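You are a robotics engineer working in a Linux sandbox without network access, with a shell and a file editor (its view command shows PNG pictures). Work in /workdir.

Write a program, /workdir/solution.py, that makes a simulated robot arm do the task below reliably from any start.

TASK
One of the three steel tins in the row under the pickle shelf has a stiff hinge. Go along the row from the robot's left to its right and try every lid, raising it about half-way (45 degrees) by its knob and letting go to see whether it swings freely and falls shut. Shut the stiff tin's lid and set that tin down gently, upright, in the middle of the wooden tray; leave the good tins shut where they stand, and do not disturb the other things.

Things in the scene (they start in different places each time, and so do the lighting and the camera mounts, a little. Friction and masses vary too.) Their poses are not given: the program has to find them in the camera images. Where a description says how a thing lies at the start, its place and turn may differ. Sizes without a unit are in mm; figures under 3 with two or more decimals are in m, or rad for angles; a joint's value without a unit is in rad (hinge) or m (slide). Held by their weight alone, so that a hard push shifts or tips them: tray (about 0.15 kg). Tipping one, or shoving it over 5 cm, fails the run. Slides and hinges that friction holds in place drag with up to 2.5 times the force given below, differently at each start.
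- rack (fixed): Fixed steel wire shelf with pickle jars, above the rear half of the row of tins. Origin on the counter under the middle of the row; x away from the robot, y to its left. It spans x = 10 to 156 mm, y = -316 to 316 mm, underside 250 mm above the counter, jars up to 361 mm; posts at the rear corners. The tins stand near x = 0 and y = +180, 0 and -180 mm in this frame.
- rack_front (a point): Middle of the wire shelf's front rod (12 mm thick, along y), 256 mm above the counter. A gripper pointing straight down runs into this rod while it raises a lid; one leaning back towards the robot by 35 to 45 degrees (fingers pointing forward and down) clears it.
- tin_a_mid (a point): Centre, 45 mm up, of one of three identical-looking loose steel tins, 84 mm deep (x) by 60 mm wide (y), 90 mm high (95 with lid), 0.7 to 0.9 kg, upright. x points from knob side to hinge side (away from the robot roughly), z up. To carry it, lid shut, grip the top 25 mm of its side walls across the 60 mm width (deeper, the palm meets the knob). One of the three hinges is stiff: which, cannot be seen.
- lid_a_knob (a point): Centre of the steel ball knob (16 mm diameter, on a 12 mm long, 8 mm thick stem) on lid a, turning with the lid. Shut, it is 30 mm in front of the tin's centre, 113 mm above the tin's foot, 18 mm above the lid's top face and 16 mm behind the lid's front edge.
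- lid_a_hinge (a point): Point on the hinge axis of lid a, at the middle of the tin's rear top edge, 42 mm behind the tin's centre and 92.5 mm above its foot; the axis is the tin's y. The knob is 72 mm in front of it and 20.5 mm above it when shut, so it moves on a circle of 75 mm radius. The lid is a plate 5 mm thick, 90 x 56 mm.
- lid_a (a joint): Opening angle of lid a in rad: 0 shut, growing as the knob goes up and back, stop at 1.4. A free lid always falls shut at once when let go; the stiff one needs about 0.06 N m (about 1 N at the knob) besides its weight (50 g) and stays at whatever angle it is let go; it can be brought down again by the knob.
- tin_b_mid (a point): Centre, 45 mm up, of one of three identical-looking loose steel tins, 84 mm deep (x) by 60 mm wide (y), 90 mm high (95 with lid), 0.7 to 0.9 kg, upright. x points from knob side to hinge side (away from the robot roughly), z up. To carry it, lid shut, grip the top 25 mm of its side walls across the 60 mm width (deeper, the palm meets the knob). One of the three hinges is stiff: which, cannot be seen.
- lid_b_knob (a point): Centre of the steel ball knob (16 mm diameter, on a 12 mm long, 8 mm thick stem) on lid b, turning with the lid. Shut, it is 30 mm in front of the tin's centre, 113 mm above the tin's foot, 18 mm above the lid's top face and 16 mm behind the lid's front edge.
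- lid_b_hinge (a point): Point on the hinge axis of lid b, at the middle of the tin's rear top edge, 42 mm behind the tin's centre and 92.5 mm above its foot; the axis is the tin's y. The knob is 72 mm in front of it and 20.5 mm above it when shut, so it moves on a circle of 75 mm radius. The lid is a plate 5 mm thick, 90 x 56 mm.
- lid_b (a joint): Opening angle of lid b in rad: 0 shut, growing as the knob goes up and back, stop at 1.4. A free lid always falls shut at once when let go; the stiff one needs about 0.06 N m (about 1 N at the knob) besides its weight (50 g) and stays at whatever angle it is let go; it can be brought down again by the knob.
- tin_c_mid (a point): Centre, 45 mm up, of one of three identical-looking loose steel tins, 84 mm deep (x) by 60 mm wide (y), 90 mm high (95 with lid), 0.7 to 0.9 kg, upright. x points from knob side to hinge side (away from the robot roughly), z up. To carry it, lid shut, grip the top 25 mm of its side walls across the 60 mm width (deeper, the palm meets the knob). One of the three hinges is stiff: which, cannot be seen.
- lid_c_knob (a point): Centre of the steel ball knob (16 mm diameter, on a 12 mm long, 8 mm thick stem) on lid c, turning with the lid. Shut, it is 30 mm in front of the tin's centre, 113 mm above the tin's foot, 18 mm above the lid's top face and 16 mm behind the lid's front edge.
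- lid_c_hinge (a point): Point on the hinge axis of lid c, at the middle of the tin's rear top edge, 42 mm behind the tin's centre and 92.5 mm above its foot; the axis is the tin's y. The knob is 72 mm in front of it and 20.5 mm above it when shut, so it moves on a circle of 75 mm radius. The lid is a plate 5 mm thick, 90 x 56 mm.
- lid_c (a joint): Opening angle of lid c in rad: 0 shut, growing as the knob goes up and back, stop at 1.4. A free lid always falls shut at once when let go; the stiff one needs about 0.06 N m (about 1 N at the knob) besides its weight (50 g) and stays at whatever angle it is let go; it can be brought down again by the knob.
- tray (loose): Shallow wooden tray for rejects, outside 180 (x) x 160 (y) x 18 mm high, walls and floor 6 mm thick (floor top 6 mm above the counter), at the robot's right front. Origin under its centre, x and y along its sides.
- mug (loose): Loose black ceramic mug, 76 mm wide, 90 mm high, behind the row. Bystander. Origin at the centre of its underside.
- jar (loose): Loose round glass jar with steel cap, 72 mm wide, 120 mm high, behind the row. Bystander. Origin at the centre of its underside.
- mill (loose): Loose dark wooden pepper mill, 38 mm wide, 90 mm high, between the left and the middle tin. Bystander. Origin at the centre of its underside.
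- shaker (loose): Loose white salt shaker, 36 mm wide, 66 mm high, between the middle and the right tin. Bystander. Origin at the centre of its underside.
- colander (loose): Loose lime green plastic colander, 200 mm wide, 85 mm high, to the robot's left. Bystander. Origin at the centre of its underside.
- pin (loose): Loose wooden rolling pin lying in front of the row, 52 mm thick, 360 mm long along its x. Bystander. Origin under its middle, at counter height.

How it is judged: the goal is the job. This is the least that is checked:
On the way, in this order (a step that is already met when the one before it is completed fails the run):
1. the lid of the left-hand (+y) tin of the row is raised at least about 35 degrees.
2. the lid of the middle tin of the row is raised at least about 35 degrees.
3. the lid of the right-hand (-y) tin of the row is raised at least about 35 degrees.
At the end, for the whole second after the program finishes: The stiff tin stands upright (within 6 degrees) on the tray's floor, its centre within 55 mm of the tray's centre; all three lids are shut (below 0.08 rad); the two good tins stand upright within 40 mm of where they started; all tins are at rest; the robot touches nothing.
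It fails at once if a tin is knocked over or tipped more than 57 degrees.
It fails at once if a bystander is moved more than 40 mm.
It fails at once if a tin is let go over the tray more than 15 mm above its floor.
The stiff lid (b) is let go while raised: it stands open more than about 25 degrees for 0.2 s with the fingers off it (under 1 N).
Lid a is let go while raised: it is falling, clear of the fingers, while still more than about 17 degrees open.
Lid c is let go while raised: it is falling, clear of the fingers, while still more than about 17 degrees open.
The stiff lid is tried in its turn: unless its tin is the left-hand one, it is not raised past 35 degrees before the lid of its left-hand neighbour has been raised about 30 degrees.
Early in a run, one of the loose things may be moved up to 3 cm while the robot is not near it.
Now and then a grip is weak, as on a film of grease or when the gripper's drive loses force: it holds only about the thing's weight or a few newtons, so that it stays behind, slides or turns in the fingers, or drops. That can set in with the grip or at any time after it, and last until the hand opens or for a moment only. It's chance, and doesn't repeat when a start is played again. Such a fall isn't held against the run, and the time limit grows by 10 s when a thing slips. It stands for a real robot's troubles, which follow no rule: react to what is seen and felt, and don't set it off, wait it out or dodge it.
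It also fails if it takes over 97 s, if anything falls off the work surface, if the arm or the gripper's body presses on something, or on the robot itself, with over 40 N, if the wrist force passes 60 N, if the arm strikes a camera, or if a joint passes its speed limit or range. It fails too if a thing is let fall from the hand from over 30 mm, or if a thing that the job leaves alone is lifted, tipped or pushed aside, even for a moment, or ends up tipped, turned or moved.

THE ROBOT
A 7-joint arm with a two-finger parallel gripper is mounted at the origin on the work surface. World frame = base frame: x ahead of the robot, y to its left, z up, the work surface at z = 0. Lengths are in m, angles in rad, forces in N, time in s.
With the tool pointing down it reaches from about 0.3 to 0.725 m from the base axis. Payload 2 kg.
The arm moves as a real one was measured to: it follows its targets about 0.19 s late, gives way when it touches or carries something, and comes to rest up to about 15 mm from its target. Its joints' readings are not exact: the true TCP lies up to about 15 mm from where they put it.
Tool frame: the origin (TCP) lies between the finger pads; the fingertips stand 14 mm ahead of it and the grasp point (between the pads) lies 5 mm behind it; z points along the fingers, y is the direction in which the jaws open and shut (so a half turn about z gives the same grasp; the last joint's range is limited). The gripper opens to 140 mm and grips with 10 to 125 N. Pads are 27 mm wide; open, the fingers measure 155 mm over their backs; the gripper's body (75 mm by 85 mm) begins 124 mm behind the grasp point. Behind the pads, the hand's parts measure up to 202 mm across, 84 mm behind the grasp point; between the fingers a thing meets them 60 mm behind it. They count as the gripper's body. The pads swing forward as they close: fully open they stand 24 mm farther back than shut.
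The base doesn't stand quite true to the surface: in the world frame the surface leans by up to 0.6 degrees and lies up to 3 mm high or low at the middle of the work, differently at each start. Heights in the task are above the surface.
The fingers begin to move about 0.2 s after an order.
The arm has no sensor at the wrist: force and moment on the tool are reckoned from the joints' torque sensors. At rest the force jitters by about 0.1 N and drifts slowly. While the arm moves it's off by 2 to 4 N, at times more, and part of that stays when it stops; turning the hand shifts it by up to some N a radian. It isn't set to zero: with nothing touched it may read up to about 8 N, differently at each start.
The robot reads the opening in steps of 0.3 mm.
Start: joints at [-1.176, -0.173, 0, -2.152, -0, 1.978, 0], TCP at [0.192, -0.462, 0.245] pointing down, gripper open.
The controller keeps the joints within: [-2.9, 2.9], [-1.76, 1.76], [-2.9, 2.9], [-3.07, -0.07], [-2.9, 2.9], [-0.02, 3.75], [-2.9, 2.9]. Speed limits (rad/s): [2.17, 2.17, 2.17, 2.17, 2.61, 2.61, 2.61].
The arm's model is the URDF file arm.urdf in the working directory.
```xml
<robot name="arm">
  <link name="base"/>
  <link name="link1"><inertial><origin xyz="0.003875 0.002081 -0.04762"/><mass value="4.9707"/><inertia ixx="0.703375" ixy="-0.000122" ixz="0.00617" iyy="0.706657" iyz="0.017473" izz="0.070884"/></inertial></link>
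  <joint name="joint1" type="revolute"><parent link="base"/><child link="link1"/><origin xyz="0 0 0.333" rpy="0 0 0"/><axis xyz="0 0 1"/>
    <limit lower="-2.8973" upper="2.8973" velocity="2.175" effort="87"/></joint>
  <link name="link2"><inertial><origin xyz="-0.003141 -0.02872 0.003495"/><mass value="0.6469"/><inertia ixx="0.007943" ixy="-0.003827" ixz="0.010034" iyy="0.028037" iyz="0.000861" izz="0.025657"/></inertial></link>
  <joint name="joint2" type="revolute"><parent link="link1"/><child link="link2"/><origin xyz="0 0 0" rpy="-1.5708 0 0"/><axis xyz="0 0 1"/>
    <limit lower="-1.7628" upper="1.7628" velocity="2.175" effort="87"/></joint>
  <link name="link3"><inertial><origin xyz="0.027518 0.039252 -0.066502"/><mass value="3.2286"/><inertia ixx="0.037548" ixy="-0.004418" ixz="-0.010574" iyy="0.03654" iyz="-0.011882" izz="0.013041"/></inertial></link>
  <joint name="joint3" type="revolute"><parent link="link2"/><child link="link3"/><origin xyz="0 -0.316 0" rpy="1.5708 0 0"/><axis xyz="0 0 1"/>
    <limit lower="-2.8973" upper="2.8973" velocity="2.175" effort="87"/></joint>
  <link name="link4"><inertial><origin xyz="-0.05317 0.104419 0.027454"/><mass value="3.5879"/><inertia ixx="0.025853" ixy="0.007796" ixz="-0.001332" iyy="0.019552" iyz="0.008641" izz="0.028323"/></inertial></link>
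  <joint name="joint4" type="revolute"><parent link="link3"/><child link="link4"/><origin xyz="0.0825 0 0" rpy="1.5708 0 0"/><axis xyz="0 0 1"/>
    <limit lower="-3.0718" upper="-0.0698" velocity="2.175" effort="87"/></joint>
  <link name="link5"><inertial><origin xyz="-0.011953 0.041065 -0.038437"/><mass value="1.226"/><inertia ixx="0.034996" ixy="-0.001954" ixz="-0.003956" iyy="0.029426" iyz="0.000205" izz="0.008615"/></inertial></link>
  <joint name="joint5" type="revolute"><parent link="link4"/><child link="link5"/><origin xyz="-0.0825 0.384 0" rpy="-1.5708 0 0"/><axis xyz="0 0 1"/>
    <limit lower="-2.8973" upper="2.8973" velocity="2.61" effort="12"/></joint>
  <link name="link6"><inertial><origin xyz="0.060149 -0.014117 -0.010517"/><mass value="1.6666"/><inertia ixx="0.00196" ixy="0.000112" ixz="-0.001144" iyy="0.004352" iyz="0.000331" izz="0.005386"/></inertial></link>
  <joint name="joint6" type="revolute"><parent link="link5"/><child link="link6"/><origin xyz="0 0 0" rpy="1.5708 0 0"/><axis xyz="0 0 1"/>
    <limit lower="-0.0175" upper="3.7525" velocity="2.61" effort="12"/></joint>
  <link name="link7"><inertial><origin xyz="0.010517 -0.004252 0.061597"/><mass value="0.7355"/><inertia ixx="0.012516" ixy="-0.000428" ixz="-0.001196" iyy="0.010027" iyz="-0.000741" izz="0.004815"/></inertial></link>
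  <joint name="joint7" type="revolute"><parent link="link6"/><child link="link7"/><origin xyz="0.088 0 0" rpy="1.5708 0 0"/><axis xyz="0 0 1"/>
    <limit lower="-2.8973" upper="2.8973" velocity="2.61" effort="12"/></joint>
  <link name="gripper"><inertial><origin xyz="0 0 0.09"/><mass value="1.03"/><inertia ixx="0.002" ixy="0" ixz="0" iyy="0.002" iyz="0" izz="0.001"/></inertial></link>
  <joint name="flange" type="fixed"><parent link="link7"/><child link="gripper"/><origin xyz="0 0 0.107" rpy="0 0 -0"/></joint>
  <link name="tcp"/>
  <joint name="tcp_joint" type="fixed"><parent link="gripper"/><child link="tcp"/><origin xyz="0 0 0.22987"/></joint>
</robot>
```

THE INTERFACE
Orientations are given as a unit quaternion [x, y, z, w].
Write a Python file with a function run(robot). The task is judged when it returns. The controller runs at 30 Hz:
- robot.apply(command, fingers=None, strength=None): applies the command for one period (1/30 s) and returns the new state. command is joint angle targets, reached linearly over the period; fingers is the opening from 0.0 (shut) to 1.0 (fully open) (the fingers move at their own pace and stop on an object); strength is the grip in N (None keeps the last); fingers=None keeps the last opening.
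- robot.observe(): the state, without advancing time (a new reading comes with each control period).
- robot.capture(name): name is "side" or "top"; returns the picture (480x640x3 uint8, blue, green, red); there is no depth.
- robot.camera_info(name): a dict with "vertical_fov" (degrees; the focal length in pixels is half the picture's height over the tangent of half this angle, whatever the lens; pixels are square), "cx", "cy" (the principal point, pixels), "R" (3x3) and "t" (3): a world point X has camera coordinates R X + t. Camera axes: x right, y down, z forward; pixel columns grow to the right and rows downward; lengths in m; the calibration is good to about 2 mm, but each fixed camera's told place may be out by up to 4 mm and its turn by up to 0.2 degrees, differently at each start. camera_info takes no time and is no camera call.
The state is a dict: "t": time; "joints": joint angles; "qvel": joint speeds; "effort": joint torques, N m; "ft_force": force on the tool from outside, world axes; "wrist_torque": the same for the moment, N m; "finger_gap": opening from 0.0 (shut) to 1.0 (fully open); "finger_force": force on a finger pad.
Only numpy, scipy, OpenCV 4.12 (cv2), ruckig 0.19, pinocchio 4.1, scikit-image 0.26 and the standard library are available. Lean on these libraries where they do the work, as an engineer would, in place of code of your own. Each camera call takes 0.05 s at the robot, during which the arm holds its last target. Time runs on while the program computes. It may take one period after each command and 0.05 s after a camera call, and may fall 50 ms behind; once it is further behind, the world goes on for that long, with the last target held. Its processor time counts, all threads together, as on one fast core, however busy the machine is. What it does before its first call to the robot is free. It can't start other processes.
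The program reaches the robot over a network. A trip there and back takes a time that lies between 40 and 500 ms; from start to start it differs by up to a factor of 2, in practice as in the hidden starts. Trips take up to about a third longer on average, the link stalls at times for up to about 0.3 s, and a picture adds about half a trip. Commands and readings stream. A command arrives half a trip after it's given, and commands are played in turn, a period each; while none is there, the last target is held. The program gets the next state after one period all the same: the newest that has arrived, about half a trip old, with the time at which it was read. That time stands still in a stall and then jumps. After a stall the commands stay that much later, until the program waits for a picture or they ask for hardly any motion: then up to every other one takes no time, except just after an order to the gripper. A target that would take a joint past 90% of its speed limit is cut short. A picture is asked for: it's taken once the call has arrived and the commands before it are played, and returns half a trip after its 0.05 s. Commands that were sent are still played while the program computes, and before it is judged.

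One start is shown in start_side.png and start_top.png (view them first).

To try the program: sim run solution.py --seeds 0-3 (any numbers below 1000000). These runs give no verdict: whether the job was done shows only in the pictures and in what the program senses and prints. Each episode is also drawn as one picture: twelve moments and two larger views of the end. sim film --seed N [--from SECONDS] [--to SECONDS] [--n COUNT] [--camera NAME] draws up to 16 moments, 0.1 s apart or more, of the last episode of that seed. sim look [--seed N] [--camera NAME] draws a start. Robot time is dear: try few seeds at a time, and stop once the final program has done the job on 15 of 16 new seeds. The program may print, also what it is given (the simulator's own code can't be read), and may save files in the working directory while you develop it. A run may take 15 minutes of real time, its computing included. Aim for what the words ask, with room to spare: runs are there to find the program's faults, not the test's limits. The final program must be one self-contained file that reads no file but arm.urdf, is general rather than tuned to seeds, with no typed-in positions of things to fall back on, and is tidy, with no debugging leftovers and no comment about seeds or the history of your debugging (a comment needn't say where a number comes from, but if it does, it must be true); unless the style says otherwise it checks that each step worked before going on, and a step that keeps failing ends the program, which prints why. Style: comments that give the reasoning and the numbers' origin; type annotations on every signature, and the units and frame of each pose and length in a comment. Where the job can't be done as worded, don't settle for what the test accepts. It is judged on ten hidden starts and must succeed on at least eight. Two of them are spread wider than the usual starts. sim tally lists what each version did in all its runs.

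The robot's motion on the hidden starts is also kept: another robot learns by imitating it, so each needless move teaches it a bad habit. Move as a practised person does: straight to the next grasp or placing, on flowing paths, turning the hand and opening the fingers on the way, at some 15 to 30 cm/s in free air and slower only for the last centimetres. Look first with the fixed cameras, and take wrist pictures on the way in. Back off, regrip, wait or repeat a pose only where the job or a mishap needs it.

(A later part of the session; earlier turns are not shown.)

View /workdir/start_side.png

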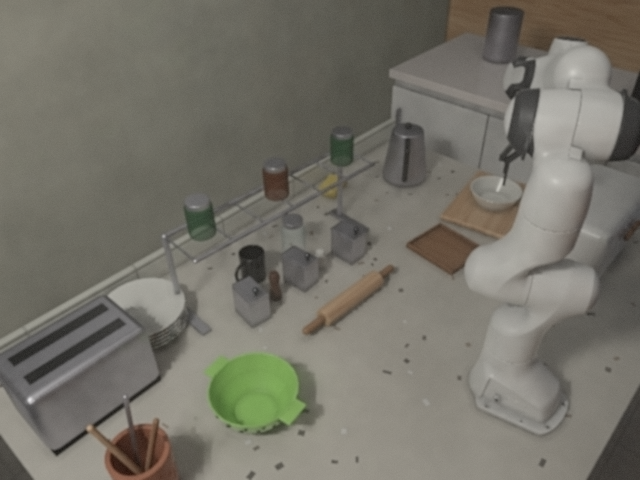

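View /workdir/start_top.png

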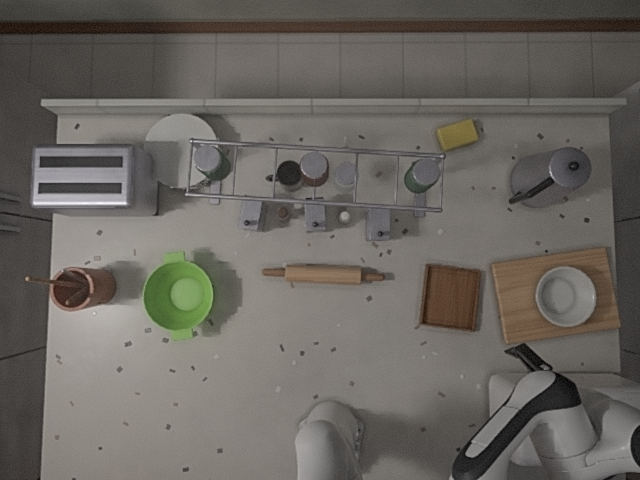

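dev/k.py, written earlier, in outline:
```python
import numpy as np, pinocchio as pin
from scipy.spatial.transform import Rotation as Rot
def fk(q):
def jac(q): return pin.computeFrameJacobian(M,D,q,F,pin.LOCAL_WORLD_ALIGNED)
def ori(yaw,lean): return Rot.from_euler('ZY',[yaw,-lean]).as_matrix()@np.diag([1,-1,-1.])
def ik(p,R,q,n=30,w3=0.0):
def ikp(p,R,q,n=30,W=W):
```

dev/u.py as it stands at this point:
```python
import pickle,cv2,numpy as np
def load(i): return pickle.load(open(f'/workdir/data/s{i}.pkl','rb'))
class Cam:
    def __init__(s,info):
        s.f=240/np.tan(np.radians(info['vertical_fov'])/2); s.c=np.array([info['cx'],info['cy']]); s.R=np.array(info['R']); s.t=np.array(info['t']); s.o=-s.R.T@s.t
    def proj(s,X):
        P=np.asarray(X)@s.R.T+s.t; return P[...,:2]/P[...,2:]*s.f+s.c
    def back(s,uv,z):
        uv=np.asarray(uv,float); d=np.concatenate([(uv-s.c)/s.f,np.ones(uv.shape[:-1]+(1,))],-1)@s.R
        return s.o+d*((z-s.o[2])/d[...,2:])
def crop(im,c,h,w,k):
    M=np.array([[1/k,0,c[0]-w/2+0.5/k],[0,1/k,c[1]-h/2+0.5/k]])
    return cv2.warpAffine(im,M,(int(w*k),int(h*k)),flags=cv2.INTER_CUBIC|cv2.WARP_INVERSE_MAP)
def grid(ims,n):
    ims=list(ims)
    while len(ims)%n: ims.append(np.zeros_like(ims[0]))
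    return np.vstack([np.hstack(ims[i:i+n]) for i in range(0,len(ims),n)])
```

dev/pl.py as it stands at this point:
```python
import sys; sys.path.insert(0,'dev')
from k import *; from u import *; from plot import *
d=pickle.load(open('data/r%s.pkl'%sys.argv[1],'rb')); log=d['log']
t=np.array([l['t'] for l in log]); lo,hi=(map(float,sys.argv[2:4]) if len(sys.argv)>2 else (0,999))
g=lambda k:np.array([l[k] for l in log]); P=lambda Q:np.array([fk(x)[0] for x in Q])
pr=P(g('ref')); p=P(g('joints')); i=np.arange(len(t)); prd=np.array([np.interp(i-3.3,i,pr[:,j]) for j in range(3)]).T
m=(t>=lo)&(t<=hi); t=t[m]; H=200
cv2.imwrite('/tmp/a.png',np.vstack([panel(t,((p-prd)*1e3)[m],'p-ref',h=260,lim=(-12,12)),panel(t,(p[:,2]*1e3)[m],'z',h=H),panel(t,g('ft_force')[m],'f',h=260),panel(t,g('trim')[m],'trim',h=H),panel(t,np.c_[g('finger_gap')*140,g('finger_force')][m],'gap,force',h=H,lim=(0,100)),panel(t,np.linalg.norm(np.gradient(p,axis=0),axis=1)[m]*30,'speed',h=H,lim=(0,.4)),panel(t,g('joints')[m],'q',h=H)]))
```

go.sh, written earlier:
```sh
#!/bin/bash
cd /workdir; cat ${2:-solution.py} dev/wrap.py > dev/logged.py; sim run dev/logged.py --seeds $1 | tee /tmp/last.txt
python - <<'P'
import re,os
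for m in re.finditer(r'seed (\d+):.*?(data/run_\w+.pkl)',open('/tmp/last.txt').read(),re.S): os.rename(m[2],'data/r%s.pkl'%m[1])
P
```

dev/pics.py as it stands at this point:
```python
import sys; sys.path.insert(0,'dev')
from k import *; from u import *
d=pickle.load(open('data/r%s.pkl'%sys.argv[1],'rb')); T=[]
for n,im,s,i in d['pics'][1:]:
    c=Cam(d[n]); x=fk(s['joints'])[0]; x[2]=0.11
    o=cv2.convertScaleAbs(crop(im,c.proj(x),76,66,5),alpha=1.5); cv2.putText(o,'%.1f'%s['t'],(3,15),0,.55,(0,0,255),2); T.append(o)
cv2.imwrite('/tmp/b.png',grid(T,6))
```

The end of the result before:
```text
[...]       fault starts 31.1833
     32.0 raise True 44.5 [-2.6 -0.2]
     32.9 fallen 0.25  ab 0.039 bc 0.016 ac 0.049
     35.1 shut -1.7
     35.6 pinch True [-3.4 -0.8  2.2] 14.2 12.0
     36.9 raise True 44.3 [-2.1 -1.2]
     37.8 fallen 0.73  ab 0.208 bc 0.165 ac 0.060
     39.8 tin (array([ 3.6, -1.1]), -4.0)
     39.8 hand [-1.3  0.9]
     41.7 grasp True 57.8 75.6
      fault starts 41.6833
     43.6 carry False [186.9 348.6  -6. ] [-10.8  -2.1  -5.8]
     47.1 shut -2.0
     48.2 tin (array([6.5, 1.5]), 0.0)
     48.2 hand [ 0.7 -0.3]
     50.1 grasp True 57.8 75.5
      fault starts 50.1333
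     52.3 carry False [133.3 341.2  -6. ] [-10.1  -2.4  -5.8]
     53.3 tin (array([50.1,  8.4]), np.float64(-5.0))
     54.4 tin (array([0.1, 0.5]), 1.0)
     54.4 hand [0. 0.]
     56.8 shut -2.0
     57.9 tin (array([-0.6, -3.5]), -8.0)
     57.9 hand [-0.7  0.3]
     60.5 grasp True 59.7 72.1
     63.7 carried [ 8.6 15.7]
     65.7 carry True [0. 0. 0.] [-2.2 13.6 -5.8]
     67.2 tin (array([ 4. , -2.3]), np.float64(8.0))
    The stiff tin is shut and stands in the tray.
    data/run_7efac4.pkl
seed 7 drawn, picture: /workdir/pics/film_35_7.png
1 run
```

```bash
cd /workdir; python - <<'E'
import sys; sys.path[:0]=['dev','.']
from k import *; from u import *
d=pickle.load(open('data/r7.pkl','rb')); T=[]
for n,im,s,i in d['pics']:
    if s['t']>39 and n=='top':
        c=Cam(d[n]); x=fk(s['joints'])[0]; x[2]=0.11; x[0]+=.04
        o=cv2.convertScaleAbs(crop(im,c.proj(x),76,66,6),alpha=1.5); cv2.putText(o,'%.1f'%s['t'],(3,15),0,.55,(0,0,255),2); T.append(o)
cv2.imwrite('/tmp/b.png',grid(T,4))
E
python dev/pl.py 7 41 58
```

View /tmp/b.png

View /tmp/a.png

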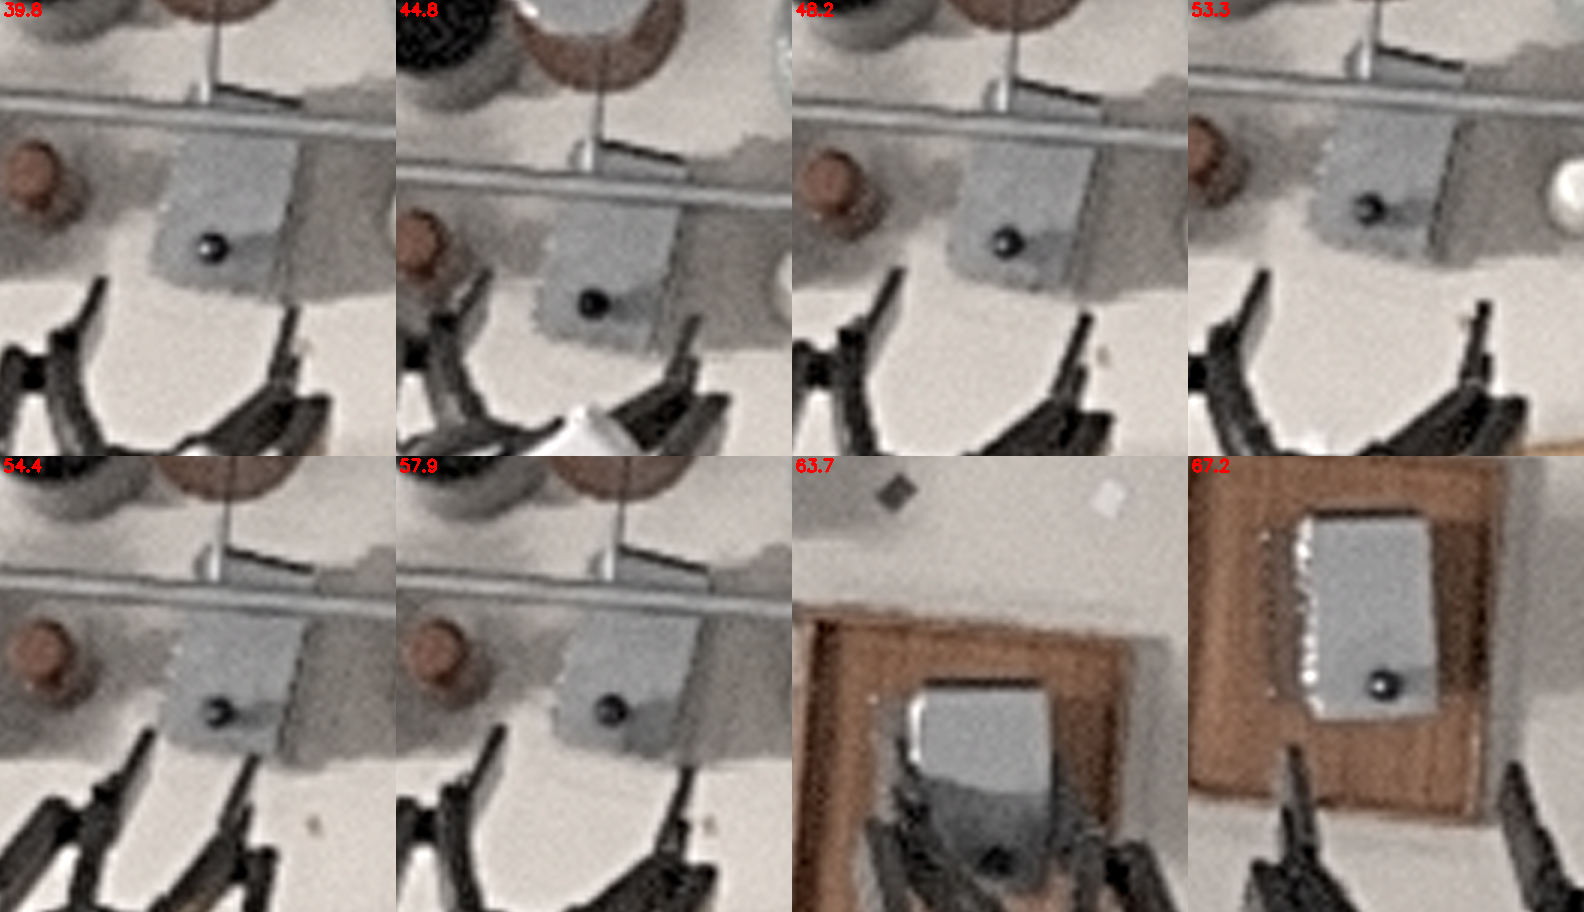

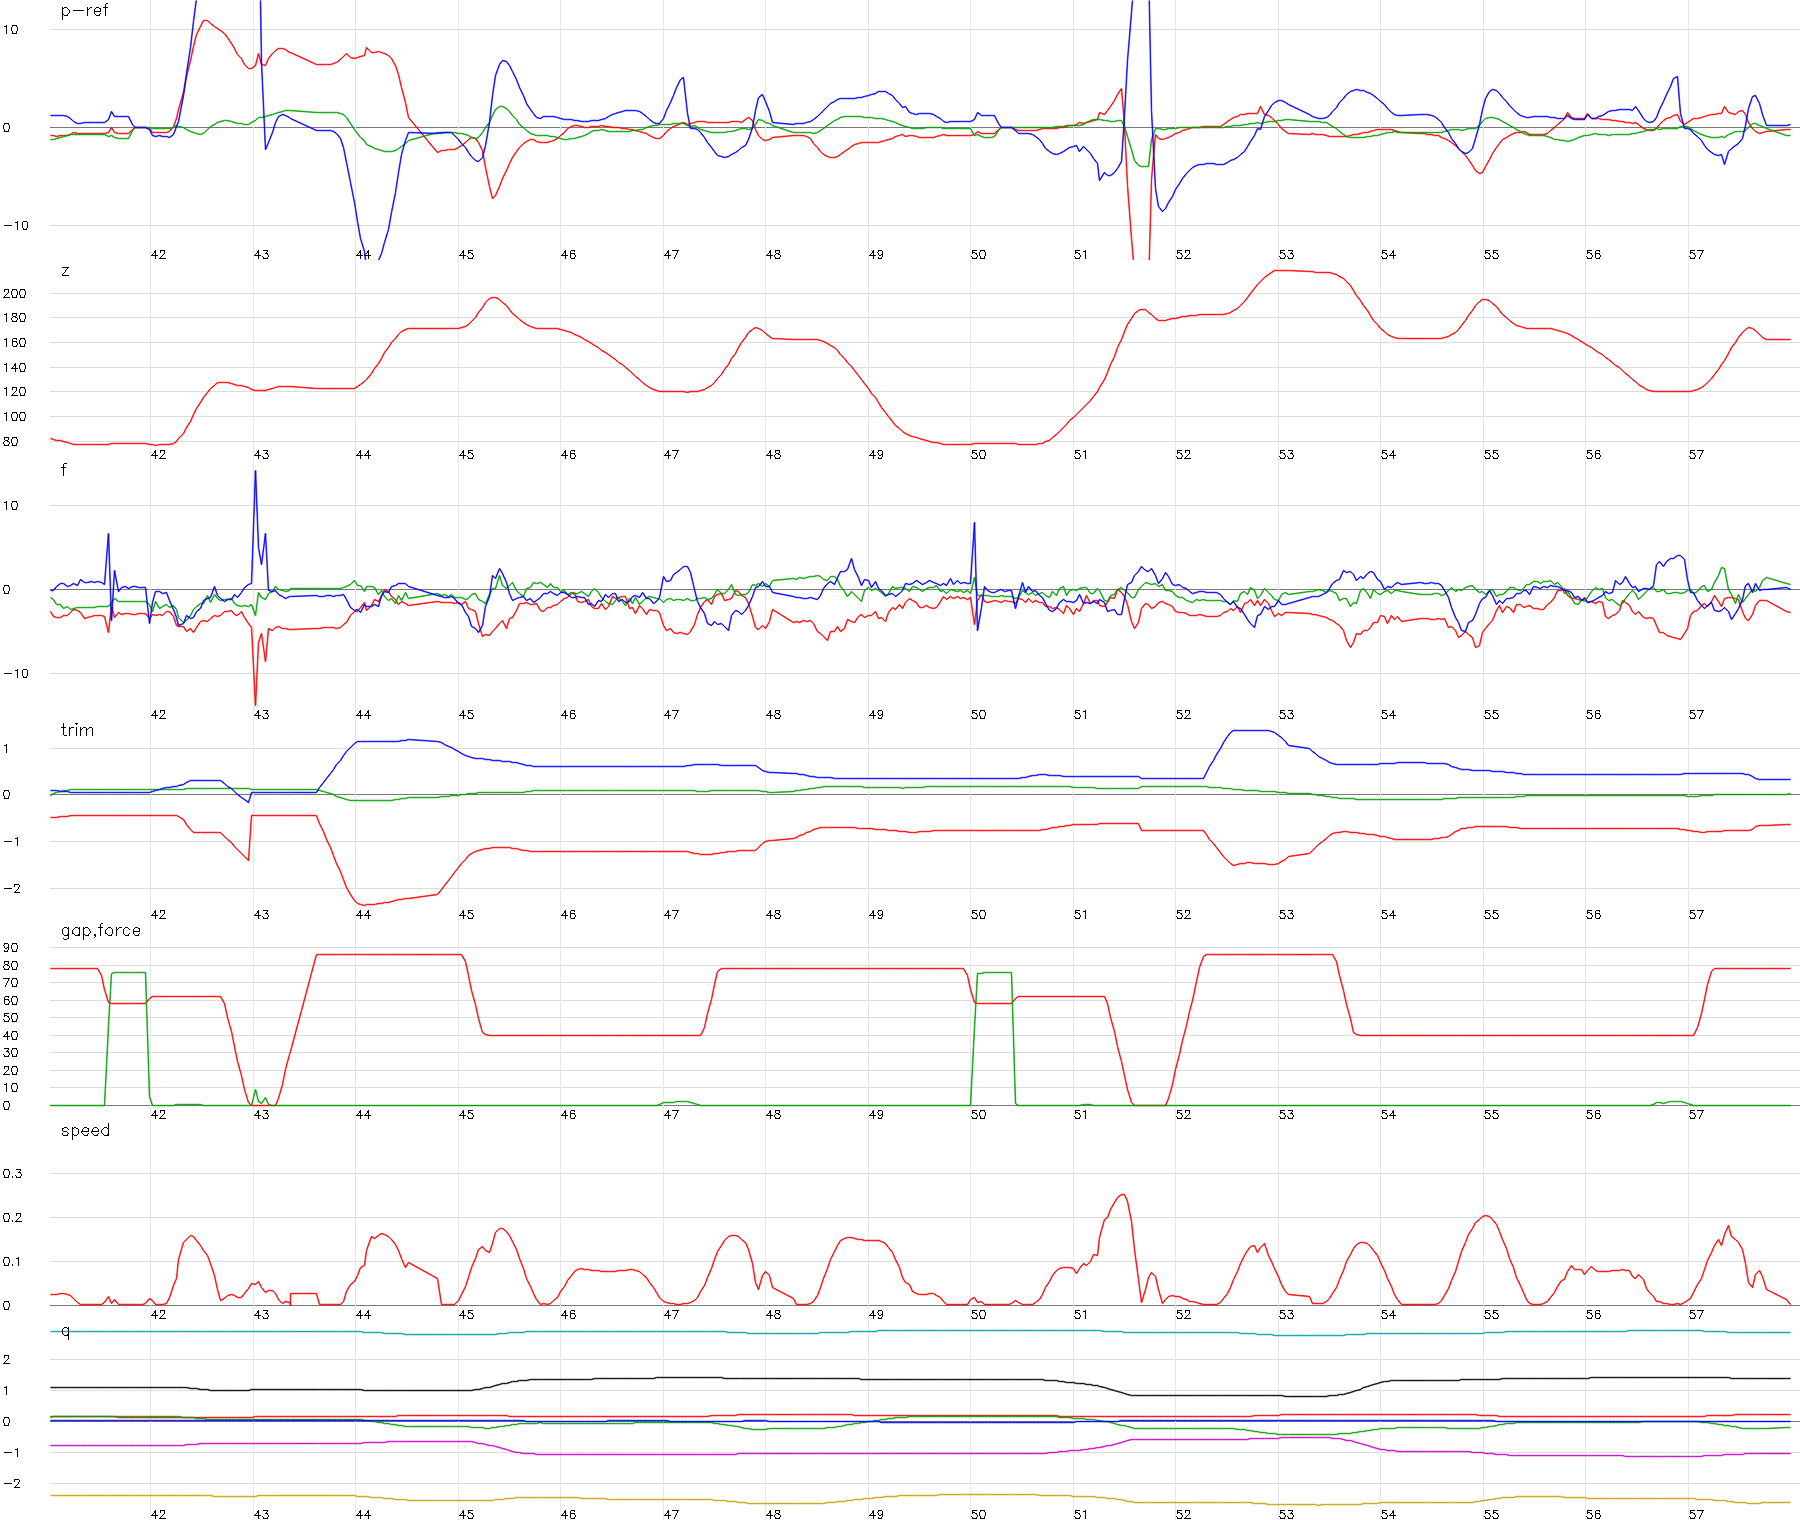

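```bash
cd /workdir && cat -n solution.py | sed -n 1,480p
```

```bash
cd /workdir && cat -n solution.py | sed -n 480,1000p
```

```bash
cd /workdir && cat dev/fault.py dev/wrap.py dev/go.sh; sim tally
```

```text
     1	"""Try the lids of three tins, shut the stiff one and set its tin in the tray.
     2	
     3	The top camera finds the tins and the tray. The joint readings misplace the hand
     4	by as much as a knob is wide, so at each tin the same camera also finds the
     5	fingers, and the last unknown, their height, is felt as they come down on the
     6	lid. The side camera looks into the tin's mouth to tell whether a lid that was
     7	let go has fallen.
     8	
     9	Units are m, rad, N and s throughout. The frames are:
    10	  world  x ahead of the robot, y to its left, z up from the counter, as the top
    11	         camera sees it;
    12	  arm    the world as the joint readings have it (world = arm + Job.offset);
    13	  tin    origin under the tin's centre, x from knob to hinge, z up;
    14	  tool   origin at the TCP, z along the fingers, y along the jaws' travel, x
    15	         out of the upper side of the leaning hand.
    16	"""
    17	from __future__ import annotations
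    18	
    19	import itertools
    20	from collections import deque
    21	from collections.abc import Callable, Sequence
    22	from dataclasses import dataclass
    23	from typing import Any
    24	
    25	import cv2
    26	import numpy as np
    27	import pinocchio as pin
    28	import ruckig
    29	from scipy.interpolate import BSpline, CubicSpline
    30	from scipy.linalg import cho_factor, cho_solve
    31	from scipy.spatial.transform import Rotation
    32	
    33	Array = np.ndarray
    34	Test = Callable[[], bool]
    35	
    36	MM = 1e-3
    37	DEG = np.pi / 180
    38	DT = 1 / 30  # s, the control period
    39	UP = np.array([0.0, 0.0, 1.0])
    40	
    41	# The things, from the task's description.
    42	KNOB = np.array([-30, 0, 113]) * MM  # m, tin frame, lid shut
    43	HINGE = np.array([42, 0, 92.5]) * MM  # m, tin frame
    44	KNOB_RADIUS = float(np.linalg.norm(KNOB - HINGE))  # m, of the circle it moves on
    45	KNOB_WIDTH = 16 * MM  # m
    46	LID_TOP = 95 * MM  # m above the tin's foot
    47	TIN_WIDTH = 60 * MM  # m
    48	TIN_PITCH = 180 * MM  # m between neighbours in the row
    49	TIN_WEIGHT = 0.8 * 9.81  # N, the middle of 0.7 to 0.9 kg
    50	TRAY_SIZE = np.array([180, 160]) * MM  # m, outside
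    51	TRAY_FLOOR = 6 * MM  # m above the counter
    52	
    53	# The hand, from its description and the URDF.
    54	FULL_GAP = 140 * MM  # m
    55	FLANGE = np.array([0, 0, -229.87]) * MM  # m, tool frame
    56	PAD_CORNER = np.array([-13.5, 0, 14]) * MM  # m, tool frame: the leaning hand's lowest point
    57	GRASP_POINT = np.array([0, 0, -5]) * MM  # m, tool frame
    58	
    59	
    60	class Failure(Exception):
    61	    """A step that could not be done; the message says why."""
    62	
    63	
    64	def turn(yaw: float) -> Array:
    65	    """The rotation by `yaw` (rad) about the vertical."""
    66	    return Rotation.from_euler("z", yaw).as_matrix()
    67	
    68	
    69	@dataclass(frozen=True)
    70	class Thing:
    71	    """A tin or the tray, standing upright."""
    72	
    73	    foot: Array  # m, world: the middle of a tin's underside, or of the tray's floor
    74	    yaw: float  # rad, from the world's x to the thing's
    75	
    76	    def point(self, local: Array) -> Array:
    77	        """World points (m) for points in the thing's own frame (m)."""
    78	        return self.foot + local @ turn(self.yaw).T
    79	
    80	
    81	def knob_at(tin: Thing, angle: float = 0.0) -> Array:
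    82	    """The knob's centre (m, world) with the lid open by `angle` (rad)."""
    83	    return tin.point(HINGE + Rotation.from_euler("y", angle).apply(KNOB - HINGE))
    84	
    85	
    86	def pad_setback(gap: float) -> float:
    87	    """How far (m) the pads stand back along the fingers at an opening of `gap` (m).
    88	
    89	    They swing on an arc, so most of the stated 24 mm comes at wide openings.
    90	    """
    91	    return 24 * MM * (gap / FULL_GAP) ** 2.4
    92	
    93	
    94	# ---------------------------------------------------------------------- seeing
    95	
    96	
    97	class View:
    98	    """A picture with its camera, to be read at world points.
    99	
   100	    The layers are logarithms, so that their differences are ratios and do not
   101	    depend on how bright the light is.
   102	    """
   103	
   104	    def __init__(self, picture: Array, info: dict[str, Any]) -> None:
   105	        self.focal = picture.shape[0] / 2 / np.tan(info["vertical_fov"] * DEG / 2)  # pixels
   106	        self.principal = np.array([info["cx"], info["cy"]])  # pixels
   107	        self.rotation = np.asarray(info["R"])  # world to camera
   108	        self.eye = -self.rotation.T @ np.asarray(info["t"])  # m, world
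   109	        colour = cv2.log(picture.astype(np.float32) + 10)  # the 10 tames the noise in black
   110	        self.light = cv2.transform(colour, np.full((1, 3), 1 / 3))
   111	        # Blue against red, zeroed on the counter, which fills the picture's middle.
   112	        # Whatever the lamp's tint, steel is then positive and wood negative.
   113	        blue = cv2.GaussianBlur(colour[..., 0] - colour[..., 2], (0, 0), 1.0)
   114	        self.blue = blue - np.median(blue[150:350:4, 150:500:4])
   115	
   116	    def sample(self, layer: Array, points: Array) -> Array:
   117	        """The layer's values where the points (m, world) appear."""
   118	        local = (points - self.eye) @ self.rotation.T
   119	        pixels = local[..., :2] / local[..., 2:] * self.focal + self.principal
   120	        pixels = pixels.astype(np.float32).reshape(-1, points.shape[-2], 2)
   121	        values = cv2.remap(layer, pixels, None, cv2.INTER_CUBIC, borderMode=cv2.BORDER_REPLICATE)
   122	        return values.reshape(points.shape[:-1])
   123	
   124	    def ring(self, centres: Array, radius: float) -> Array:
   125	        """The light on a level circle of `radius` (m) about each centre (m, world)."""
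   126	        angles = np.linspace(0, 2 * np.pi, 16, endpoint=False)
   127	        circle = radius * np.c_[np.cos(angles), np.sin(angles), np.zeros(16)]
   128	        return self.sample(self.light, centres[:, None] + circle)
   129	
   130	    def sight_line(self, point: Array) -> Array:
   131	        """The way from a point (m, world) to the camera, scaled to rise by 1."""
   132	        ray = self.eye - point
   133	        return ray / ray[2]
   134	
   135	
   136	def grid(xs: Array, ys: Array, z: float = 0.0) -> Array:
   137	    """A level grid of points, in the units and frame of its coordinates."""
   138	    x, y = np.meshgrid(xs, ys, indexing="ij")
   139	    return np.stack([x, y, np.full(x.shape, z)], axis=-1)
   140	
   141	
   142	def patch(centre: Array, reach: float, cell: float) -> Array:
   143	    """A level square grid reaching `reach` (m) each way from `centre`, `cell` (m) apart."""
   144	    steps = np.arange(-round(reach / cell), round(reach / cell) + 1) * cell
   145	    return centre + grid(steps, steps)
   146	
   147	
   148	def find_knobs(view: View, area: Array, yaws: Array) -> tuple[Array, Array]:
   149	    """Likely knobs (m, world) in `area`, a 2.5 mm grid at knob height, and their scores.
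   150	
   151	    A knob is a dark spot with a lighter ring all round it. So are the crumbs on
   152	    the counter, but only a knob has an even, steel-blue lid behind it, in one of
   153	    the directions `yaws` (rad). Scores run from 0 to 1.
   154	    """
   155	    light = view.sample(view.light, area)
   156	    spots = cv2.GaussianBlur(light, (0, 0), 4.5) - cv2.GaussianBlur(light, (0, 0), 2.0)
   157	    centres = area[(spots == cv2.dilate(spots, np.ones((5, 5)))) & (spots > 0.05)]
   158	    if not len(centres):
   159	        return centres, np.zeros(0)
   160	    contrast = (np.percentile(view.ring(centres, 13.5 * MM), 10, axis=1)
   161	                - np.percentile(view.ring(centres, 4.5 * MM), 60, axis=1))
   162	    # The part of the lid that the shelf's front rod leaves in sight (m, from the knob).
   163	    lid = grid(np.array([14, 22, 30]) * MM, np.array([-15, 0, 15]) * MM, LID_TOP - KNOB[2])
   164	    lids = centres[:, None, None] + np.array([lid.reshape(-1, 3) @ turn(yaw).T for yaw in yaws])
   165	    blue = np.percentile(view.sample(view.blue, lids), 30, axis=2)
   166	    patchy = np.ptp(np.percentile(view.sample(view.light, lids), [20, 80], axis=2), axis=0)
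   167	    steel = (np.clip(blue / 0.06, 0, 1) * np.clip(1.3 - patchy / 0.6, 0, 1)).max(axis=1)
   168	    return centres, np.clip(contrast / 0.3, 0, 1) * steel
   169	
   170	
   171	def fit_tin(view: View, knob: Array, yaws: Array) -> Thing:
   172	    """The tin whose knob is near `knob` (m, world), turned by one of `yaws` (rad)."""
   173	    # The ball is centred by its outline, as a highlight would bias its darkest point.
   174	    centres = patch(knob, 7 * MM, 0.5 * MM).reshape(-1, 3)
   175	    outline = view.ring(centres, 10.5 * MM) - view.ring(centres, 5.5 * MM)
   176	    knob = centres[np.sqrt(np.clip(outline, 0, None)).mean(axis=1).argmax()]
   177	
   178	    # Averaged along the tin, its two long edges stay sharp only at the right yaw. Steps are
   179	    # capped, so that a glint, a shadow or a shelf wire along part of an edge cannot outvote it.
   180	    side = grid(np.arange(-12, 70, 3) * MM, np.arange(23, 37) * MM, 93 * MM - KNOB[2])
   181	    sides = np.stack([side, side * [1, -1, 1]])  # m, tin axes, from the knob
   182	    turns = Rotation.from_euler("z", yaws[:, None]).as_matrix()
   183	    points = knob + sides.reshape(-1, 3) @ turns.transpose(0, 2, 1)
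   184	    points = points.reshape(len(yaws), *sides.shape)
   185	    edges = sum(np.tanh(np.diff(view.sample(layer, points)) / cap).mean(axis=2) ** 2
   186	                for layer, cap in ((view.light, 0.05), (view.blue, 0.02)))
   187	    sharpness = np.sqrt(edges.mean(axis=2)).sum(axis=1)
   188	    yaw = float(yaws[np.convolve(sharpness, [1, 2, 1], "same").argmax()])
   189	    return Thing(knob - turn(yaw) @ KNOB, yaw)
   190	
   191	
   192	def find_row(view: View) -> list[Thing]:
   193	    """The three tins, from the robot's left to its right."""
   194	    ahead = grid(np.arange(0.3, 0.8, 2.5 * MM), np.arange(-0.5, 0.5, 2.5 * MM), KNOB[2])
   195	    knobs, scores = find_knobs(view, ahead, np.zeros(1))
   196	    likeliest = np.argsort(-scores)[:15]
   197	    best, row = 0.003, None
   198	    for trio in map(list, itertools.combinations(likeliest[np.argsort(-knobs[likeliest, 1])], 3)):
   199	        steps = np.diff(knobs[trio], axis=0)  # m, world
   200	        # Slack for the tins' scatter, the row's turn and one tin moved by 3 cm.
   201	        in_row = (np.abs(np.linalg.norm(steps, axis=1) - TIN_PITCH).max() < 50 * MM
   202	                  and np.linalg.norm(steps[0] - steps[1]) < 100 * MM
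   203	                  and np.abs(steps[:, 0]).max() < 90 * MM)
   204	        if in_row and scores[trio].prod() > best:
   205	            best, row = scores[trio].prod(), knobs[trio]
   206	    if row is None:
   207	        raise Failure("there is no row of three tins in the top picture")
   208	    along = row[0] - row[2]
   209	    yaws = np.arctan2(-along[0], along[1]) + np.arange(-25, 26) * DEG
   210	    return [fit_tin(view, knob, yaws) for knob in row]
   211	
   212	
   213	def find_tin(view: View, expected: Thing, reach: float = 45 * MM, span: int = 15) -> Thing | None:
   214	    """The tin within `reach` (m) and `span` (degrees) of the one expected, if it can be seen."""
   215	    yaws = expected.yaw + np.arange(-span, span + 1) * DEG
   216	    area = patch(knob_at(expected), reach + 10 * MM, 2.5 * MM)
   217	    knobs, scores = find_knobs(view, area, yaws[::15])
   218	    distances = np.linalg.norm(knobs - knob_at(expected), axis=1)
   219	    scores = scores * (1 - 0.3 * distances / reach) * (distances < reach)
   220	    if not (scores > 0.12).any():
   221	        return None
   222	    return fit_tin(view, knobs[scores.argmax()], yaws)
   223	
   224	
   225	def find_carried_tin(view: View, expected: Thing) -> Thing | None:
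   226	    """The tin held over the tray, by the rear of its lid against the wood; the hand hides the rest."""
   227	    reach = 35  # mm, searched each way
   228	    rear = grid(np.arange(12 - reach, 60 + reach), np.arange(-42 - reach, 43 + reach)) * MM  # m, tin frame
   229	    steel = np.clip(view.sample(view.blue, expected.point(rear + LID_TOP * UP)), -0.35, 0.0)
   230	    window = rear[reach:-reach, reach:-reach]
   231	    lid = (window[..., 0] < 44 * MM) & (np.abs(window[..., 1]) < TIN_WIDTH / 2)
   232	    match = cv2.matchTemplate(steel, lid.astype(np.float32), cv2.TM_CCOEFF_NORMED)
   233	    if match.max() < 0.6:
   234	        return None
   235	    x, y = (np.array(np.unravel_index(match.argmax(), match.shape)) - reach) * MM
   236	    return Thing(expected.point(np.array([x, y, 0.0])), expected.yaw)
   237	
   238	
   239	def find_tray(view: View, expected: Thing | None = None) -> Thing | None:
   240	    """The tray, near the one expected or else anywhere at the robot's right front.
   241	
   242	    It is the patch of wood of the tray's size with bare counter all round it,
   243	    which rules out the rolling pin and the chopping board.
   244	    """
   245	    cell = 4 * MM
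   246	    if expected is None:
   247	        area = grid(np.arange(0.1, 0.85, cell), np.arange(-0.75, 0.2, cell), 2 * TRAY_FLOOR)
   248	        yaws = np.arange(-90, 90, 6) * DEG
   249	    else:
   250	        area = patch(expected.foot + TRAY_FLOOR * UP, 0.19, cell)
   251	        yaws = expected.yaw + np.arange(-12, 13, 4) * DEG
   252	    wood = np.clip((-view.sample(view.blue, area) - 0.08) / 0.12, 0, 1)
   253	    stencil = patch(np.zeros(3), 0.15, cell)
   254	    # A whole tray scores about 0.9. One partly hidden by the arm would be misplaced,
   255	    # so a poor match does not replace an earlier sighting.
   256	    best, tray = 0.6 if expected is None else 0.8, None
   257	    for yaw in yaws:
   258	        beyond = (np.abs(stencil @ turn(yaw))[..., :2] - TRAY_SIZE / 2).max(axis=-1)  # m, past the rim
   259	        inside, around = beyond < 0, (beyond >= 0) & (beyond < 20 * MM)
   260	        rim = inside & (beyond > -20 * MM)
   261	        kernel = (inside / inside.sum() + rim / rim.sum()) / 2 - around / around.sum()
   262	        match = cv2.filter2D(wood, -1, kernel, borderType=cv2.BORDER_CONSTANT)
   263	        if match.max() > best:
   264	            best = match.max()
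   265	            tray = Thing(area.reshape(-1, 3)[match.argmax()] - TRAY_FLOOR * UP, float(yaw))
   266	    return tray
   267	
   268	
   269	def find_hand(view: View, tool: pin.SE3, gap: float) -> Array | None:
   270	    """The level shift (m, world) from the supposed pose `tool` (world) to the fingers seen.
   271	
   272	    The picture is laid onto the plane of the fingers' upper faces and matched
   273	    with a drawing of the dark fingers, open by `gap` (m).
   274	    """
   275	    tip = tool.act(PAD_CORNER * [-1, 1, 1] - [0, 0, pad_setback(gap)])  # m, world
   276	    ray = tool.rotation.T @ (tip - view.eye)
   277	    slant = 27 * MM * ray / ray[0]  # m, tool axes: the sight line's run across a pad's width
   278	    cell = np.array([1.5, 0.5]) * MM  # m, along tool z and y
   279	    margin = np.array([40, 56]) * cell  # m searched each way; the slant view stretches z
   280	
   281	    def plane(spare_z: float, spare_y: float) -> tuple[Array, ...]:
   282	        """Tool z and y (m, from between the tips) over the fingers, with room to spare (m)."""
   283	        half = gap / 2 + 40 * MM + spare_y
   284	        return np.meshgrid(np.arange(-88 * MM - spare_z, 16 * MM + spare_z, cell[0]),
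   285	                           np.arange(-half, half, cell[1]), indexing="ij")
   286	
   287	    def fingers(z: Array, y: Array) -> Array:
   288	        """Where pad, knuckle and outer link lie; their sizes (mm) were read off top pictures."""
   289	        out, back = (np.abs(y) - gap / 2) / MM, -z / MM
   290	        return (out > 0.5) & ((out < 7) & (back > 0) | (out < 13) & (back > 49) | (out < 30) & (back > 75))
   291	
   292	    z, y = plane(0, 0)
   293	    flanks = np.any([fingers(z - depth * slant[2], y - depth * slant[1])
   294	                     for depth in np.linspace(0, 1, 6)], axis=0)  # paler: they mirror the counter
   295	    drawing = (-0.6 * fingers(z, y) - 0.4 * flanks).astype(np.float32)
   296	    z, y = plane(*margin)
   297	    seen = view.sample(view.light, tip + np.stack([0 * z, y, z], axis=-1) @ tool.rotation.T)
   298	    match = cv2.matchTemplate(seen, cv2.GaussianBlur(drawing, (0, 0), 3, sigmaY=2), cv2.TM_CCOEFF_NORMED)
   299	    if match.max() < 0.55:
   300	        return None
   301	    along, across = np.unravel_index(match.argmax(), match.shape) * cell - margin
   302	    shift = tool.rotation @ [0, across, along]
   303	    return shift - shift[2] * view.sight_line(tip + shift)
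   304	
   305	
   306	def mouth(view: View, tin: Thing) -> Array:
   307	    """The light over the top of a tin: its lid when shut, its inside when open."""
   308	    top = grid(np.arange(-38, 34, 2) * MM, np.arange(-22, 26, 2) * MM, LID_TOP)  # m, tin frame
   309	    return cv2.GaussianBlur(view.sample(view.light, tin.point(top)), (0, 0), 1.5)
   310	
   311	
   312	def fallen(shut: Array, raised: Array, now: Array) -> float:
   313	    """Where a tin's mouth lies between its look when raised (0) and when shut (1)."""
   314	    from_raised, from_shut = np.abs(now - raised).mean(), np.abs(now - shut).mean()
   315	    return float(from_raised / (from_raised + from_shut))
   316	
   317	
   318	# ---------------------------------------------------------------------- moving
   319	
   320	
   321	@dataclass(frozen=True)
   322	class Style:
   323	    """How a move trades the hand's attitude against the travel of the joints.
   324	
   325	    Each give is the error (rad) in roll, lean and yaw that costs as much as
   326	    `travel` (rad) of joint motion.
   327	    """
   328	
   329	    speed: float  # m/s
   330	    give_on_way: tuple[float, float, float]
   331	    give_at_end: tuple[float, float, float]
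   332	    travel: float
   333	    turned_by: float = 1.0  # the share of the way in which the hand makes its turn
   334	    far: bool = False  # whether to choose the arm's posture anew
   335	
   336	
   337	# Near a tin the pads must stay square to it, but a few degrees of lean do no harm.
   338	# The wrist is kept quiet there, as the readings' error changes with its posture.
   339	TRANSIT = Style(0.30, (0.15, 0.10, 0.20), (0.015, 0.04, 0.015), 0.5, far=True)
   340	APPROACH = Style(0.15, (0.015, 0.06, 0.015), (0.008, 0.06, 0.008), 0.15, turned_by=0.7)
   341	SWING = Style(0.08, (0.02, 0.06, 0.02), (0.02, 0.04, 0.02), 0.12)
   342	CARRY = Style(0.25, (0.02, 0.03, 0.15), (0.004, 0.004, 0.05), 0.5, far=True)
   343	LOWER = Style(0.10, (0.01, 0.01, 0.05), (0.004, 0.004, 0.05), 0.15)
   344	CREEP_SPEED = 0.025  # m/s when feeling for contact: some 3 mm pass before the arm can stop
   345	LIFT_SPEED = 0.08  # m/s while a tin's weight is taken
   346	JOINT_SPEED = 1.3  # rad/s, 60% of the lowest limit
   347	
   348	
   349	def hand_rotation(yaw: float, lean: float) -> Array:
   350	    """Tool axes (world) for fingers pointing down and, by `lean` (rad), towards `yaw` (rad)."""
   351	    return Rotation.from_euler("ZY", [yaw, -lean]).as_matrix() @ np.diag([1.0, -1.0, -1.0])
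   352	
   353	
   354	def curve(corners: Sequence[Array]) -> Array:
   355	    """Points from the first corner to the last, with the corners between rounded off."""
   356	    degree = min(2, len(corners) - 1)
   357	    knots = np.pad(np.linspace(0, 1, len(corners) - degree + 1), degree, "edge")
   358	    return BSpline(knots, np.array(corners), degree)(np.linspace(0, 1, 200))
   359	
   360	
   361	def timing(legs: Sequence[tuple[float, float]]) -> Array:
   362	    """Jerk-limited distances (m) at each period, for legs given as (end in m, speed in m/s)."""
   363	    request = ruckig.InputParameter(1)
   364	    request.max_acceleration, request.max_jerk = [0.6], [3.0]
   365	    distances, time = [], 0.0
   366	    for (end, speed), (_, next_speed) in itertools.pairwise([*legs, (0.0, 0.0)]):
   367	        request.target_position, request.target_velocity = [end], [min(speed, next_speed)]
   368	        request.max_velocity = [speed]
   369	        leg = ruckig.Trajectory(1)
   370	        ruckig.Ruckig(1).calculate(request, leg)
   371	        while time < leg.duration:
   372	            distances.append(leg.at_time(time)[0][0])
   373	            time += DT
   374	        time -= leg.duration
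   375	        request.current_position, request.current_velocity = [end], request.target_velocity
   376	    return np.array([*distances, legs[-1][0]])
   377	
   378	
   379	class Kinematics:
   380	    """The arm's model. A `spot` is a point fixed to the hand (m, tool frame)."""
   381	
   382	    def __init__(self) -> None:
   383	        self.model = pin.buildModelFromUrdf("arm.urdf")
   384	        self.data = self.model.createData()
   385	        self.frame = self.model.getFrameId("tcp")
   386	        margin = 0.07  # rad, for the errors in following and reading
   387	        self.low = self.model.lowerPositionLimit + margin
   388	        self.high = self.model.upperPositionLimit - margin
   389	
   390	    def pose(self, joints: Array) -> pin.SE3:
   391	        """The tool's pose (arm frame) at `joints` (rad)."""
   392	        pin.framesForwardKinematics(self.model, self.data, joints)
   393	        return self.data.oMf[self.frame].copy()
   394	
   395	    def jacobian(self, joints: Array, spot: Array) -> tuple[pin.SE3, Array]:
   396	        """The tool's pose and the spot's Jacobian (arm frame) at `joints` (rad)."""
   397	        jacobian = pin.computeFrameJacobian(self.model, self.data, joints, self.frame, pin.LOCAL_WORLD_ALIGNED)
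   398	        tool = self.data.oMf[self.frame].copy()
   399	        jacobian[:3] -= pin.skew(tool.rotation @ spot) @ jacobian[3:]
   400	        return tool, jacobian
   401	
   402	    def plan(self, start: Array, spot: Array, path: Array, rotation: Array, style: Style) -> CubicSpline:
   403	        """Joints (rad) against distance (m) that lead `spot` along `path` (m, arm frame).
   404	
   405	        The hand turns to the tool axes `rotation` on the way. At the lean that the
   406	        shelf demands, the wrist is nearly straight and so nearly singular, and
   407	        solving pose by pose would whirl it round. The move is therefore solved as
   408	        a whole, by damped Gauss-Newton steps, for least joint travel.
   409	        """
   410	        marks = np.r_[0, np.cumsum(np.linalg.norm(np.diff(path, axis=0), axis=1))]
   411	        count = int(np.clip(marks[-1] / (8 * MM), 4, 32))
   412	        shares = np.linspace(0, 1, count + 1)
   413	        places = np.stack([np.interp(shares * marks[-1], marks, axis) for axis in path.T], axis=1)
   414	        first = self.pose(start).rotation
   415	        twist = pin.log3(rotation @ first.T)
   416	        attitudes = [pin.exp3(twist * min(1.0, share / style.turned_by)) @ first for share in shares]
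   417	        slope, bend = (np.diff(np.eye(count + 1), order, axis=0) for order in (1, 2))
   418	        smoothing = (count * slope.T @ slope + 0.02 * count ** 3 * bend.T @ bend) / style.travel ** 2
   419	        smoothing = np.kron(smoothing, np.eye(7))
   420	        # A far move seeks elbow up and wrist bent down, the posture with most room either way.
   421	        bent = np.array([np.arctan2(path[-1, 1], path[-1, 0]), start[1], 0, start[3], 0, 2.5, 0])
   422	        centring = style.far * np.array([0, 0, 10.0, 0, 1.0, 0, 0])  # 1/rad
   423	
   424	        joints = np.linspace(start, bent if style.far else start, count + 1)
   425	        step, damping = np.zeros((count, 7)), 0.0
   426	        for _ in range(40):
   427	            hessian, gradient = smoothing + damping * np.eye(len(smoothing)), -smoothing @ joints.ravel()
   428	            for knot in range(1, count + 1):
   429	                tool, jacobian = self.jacobian(joints[knot], spot)
   430	                give = np.array(style.give_at_end) if knot == count else np.sqrt(count) * np.array(style.give_on_way)
   431	                side = attitudes[knot][:, 1]
   432	                turning = np.array([[side[1], -side[0], 0], side, UP]) / give[:, None]
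   433	                excess = np.clip(joints[knot], self.low, self.high) - joints[knot]
   434	                limits, posture = 300.0 * (excess != 0), centring * (knot == count)
   435	                rows = np.vstack([jacobian[:3] / (0.3 * MM), turning @ jacobian[3:],
   436	                                  np.diag(limits), np.diag(posture)])
   437	                errors = np.concatenate([(places[knot] - tool.act(spot)) / (0.3 * MM),
   438	                                         turning @ pin.log3(attitudes[knot] @ tool.rotation.T),
   439	                                         limits * excess, -posture * joints[knot]])
   440	                block = slice(7 * knot, 7 * knot + 7)
   441	                hessian[block, block] += rows.T @ rows
   442	                gradient[block] += rows.T @ errors
   443	            last, step = step, cho_solve(cho_factor(hessian[7:, 7:]), gradient[7:]).reshape(count, 7)
   444	            if np.vdot(last, step) < 0:  # swinging to and fro
   445	                damping = 2 * damping + 1 / (count * style.travel ** 2)
   446	            joints[1:] += step * min(1.0, 0.25 / np.abs(step).max())
   447	            if np.abs(step).max() < 0.005:
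   448	                break
   449	        if np.linalg.norm(self.pose(joints[-1]).act(spot) - path[-1]) > 5 * MM:
   450	            raise Failure(f"the arm cannot reach {path[-1].round(3)}")
   451	        return CubicSpline(shares * marks[-1], joints)
   452	
   453	
   454	# The arm acts as springs and dampers at its joints and at its flange, against dry friction.
   455	# The joint stiffnesses are assumed and set the scale; the rest was fitted to a logged motion.
   456	JOINT_STIFFNESS = np.array([40, 30, 50, 25, 35, 25, 10.0])  # N m/rad
   457	JOINT_DAMPING = np.array([5.9, 8.0, 7.3, 6.1, 4.2, 2.8, 1.4])  # N m s/rad
   458	FLANGE_STIFFNESS = np.repeat([380.0, 15.0], 3)  # N/m, N m/rad
   459	FLANGE_DAMPING = np.repeat([39.0, 2.3], 3)  # N s/m, N m s/rad
   460	ROTOR_INERTIA = np.array([0.28, 0.37, 0.27, 0.25, 0.14, 0.09, 0.06])  # kg m^2
   461	FRICTION = np.array([0.8, 1.0, 0.52, 0.92, 1.17, 0.6, 0.4])  # N m
   462	BIAS = np.array([0.19, -0.72, 0.19, 0.44, 0.07, 0.14, 0.06])  # N m
   463	
   464	
   465	def never() -> bool:
   466	    return False
   467	
   468	
   469	class Arm:
   470	    """Streams moves to the robot, in the arm frame.
   471	
   472	    Each target is set ahead of the wanted joints by the spring stretch that the
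   473	    motion and the load will take. That cuts the arm's error from a centimetre to
   474	    a millimetre or two and leaves it as soft as before against what it touches.
   475	    """
   476	
   477	    def __init__(self, robot: Any) -> None:
   478	        self.kinematics = Kinematics()
   479	        self.robot = robot
   480	        self.state: dict[str, Any] = robot.observe()
```

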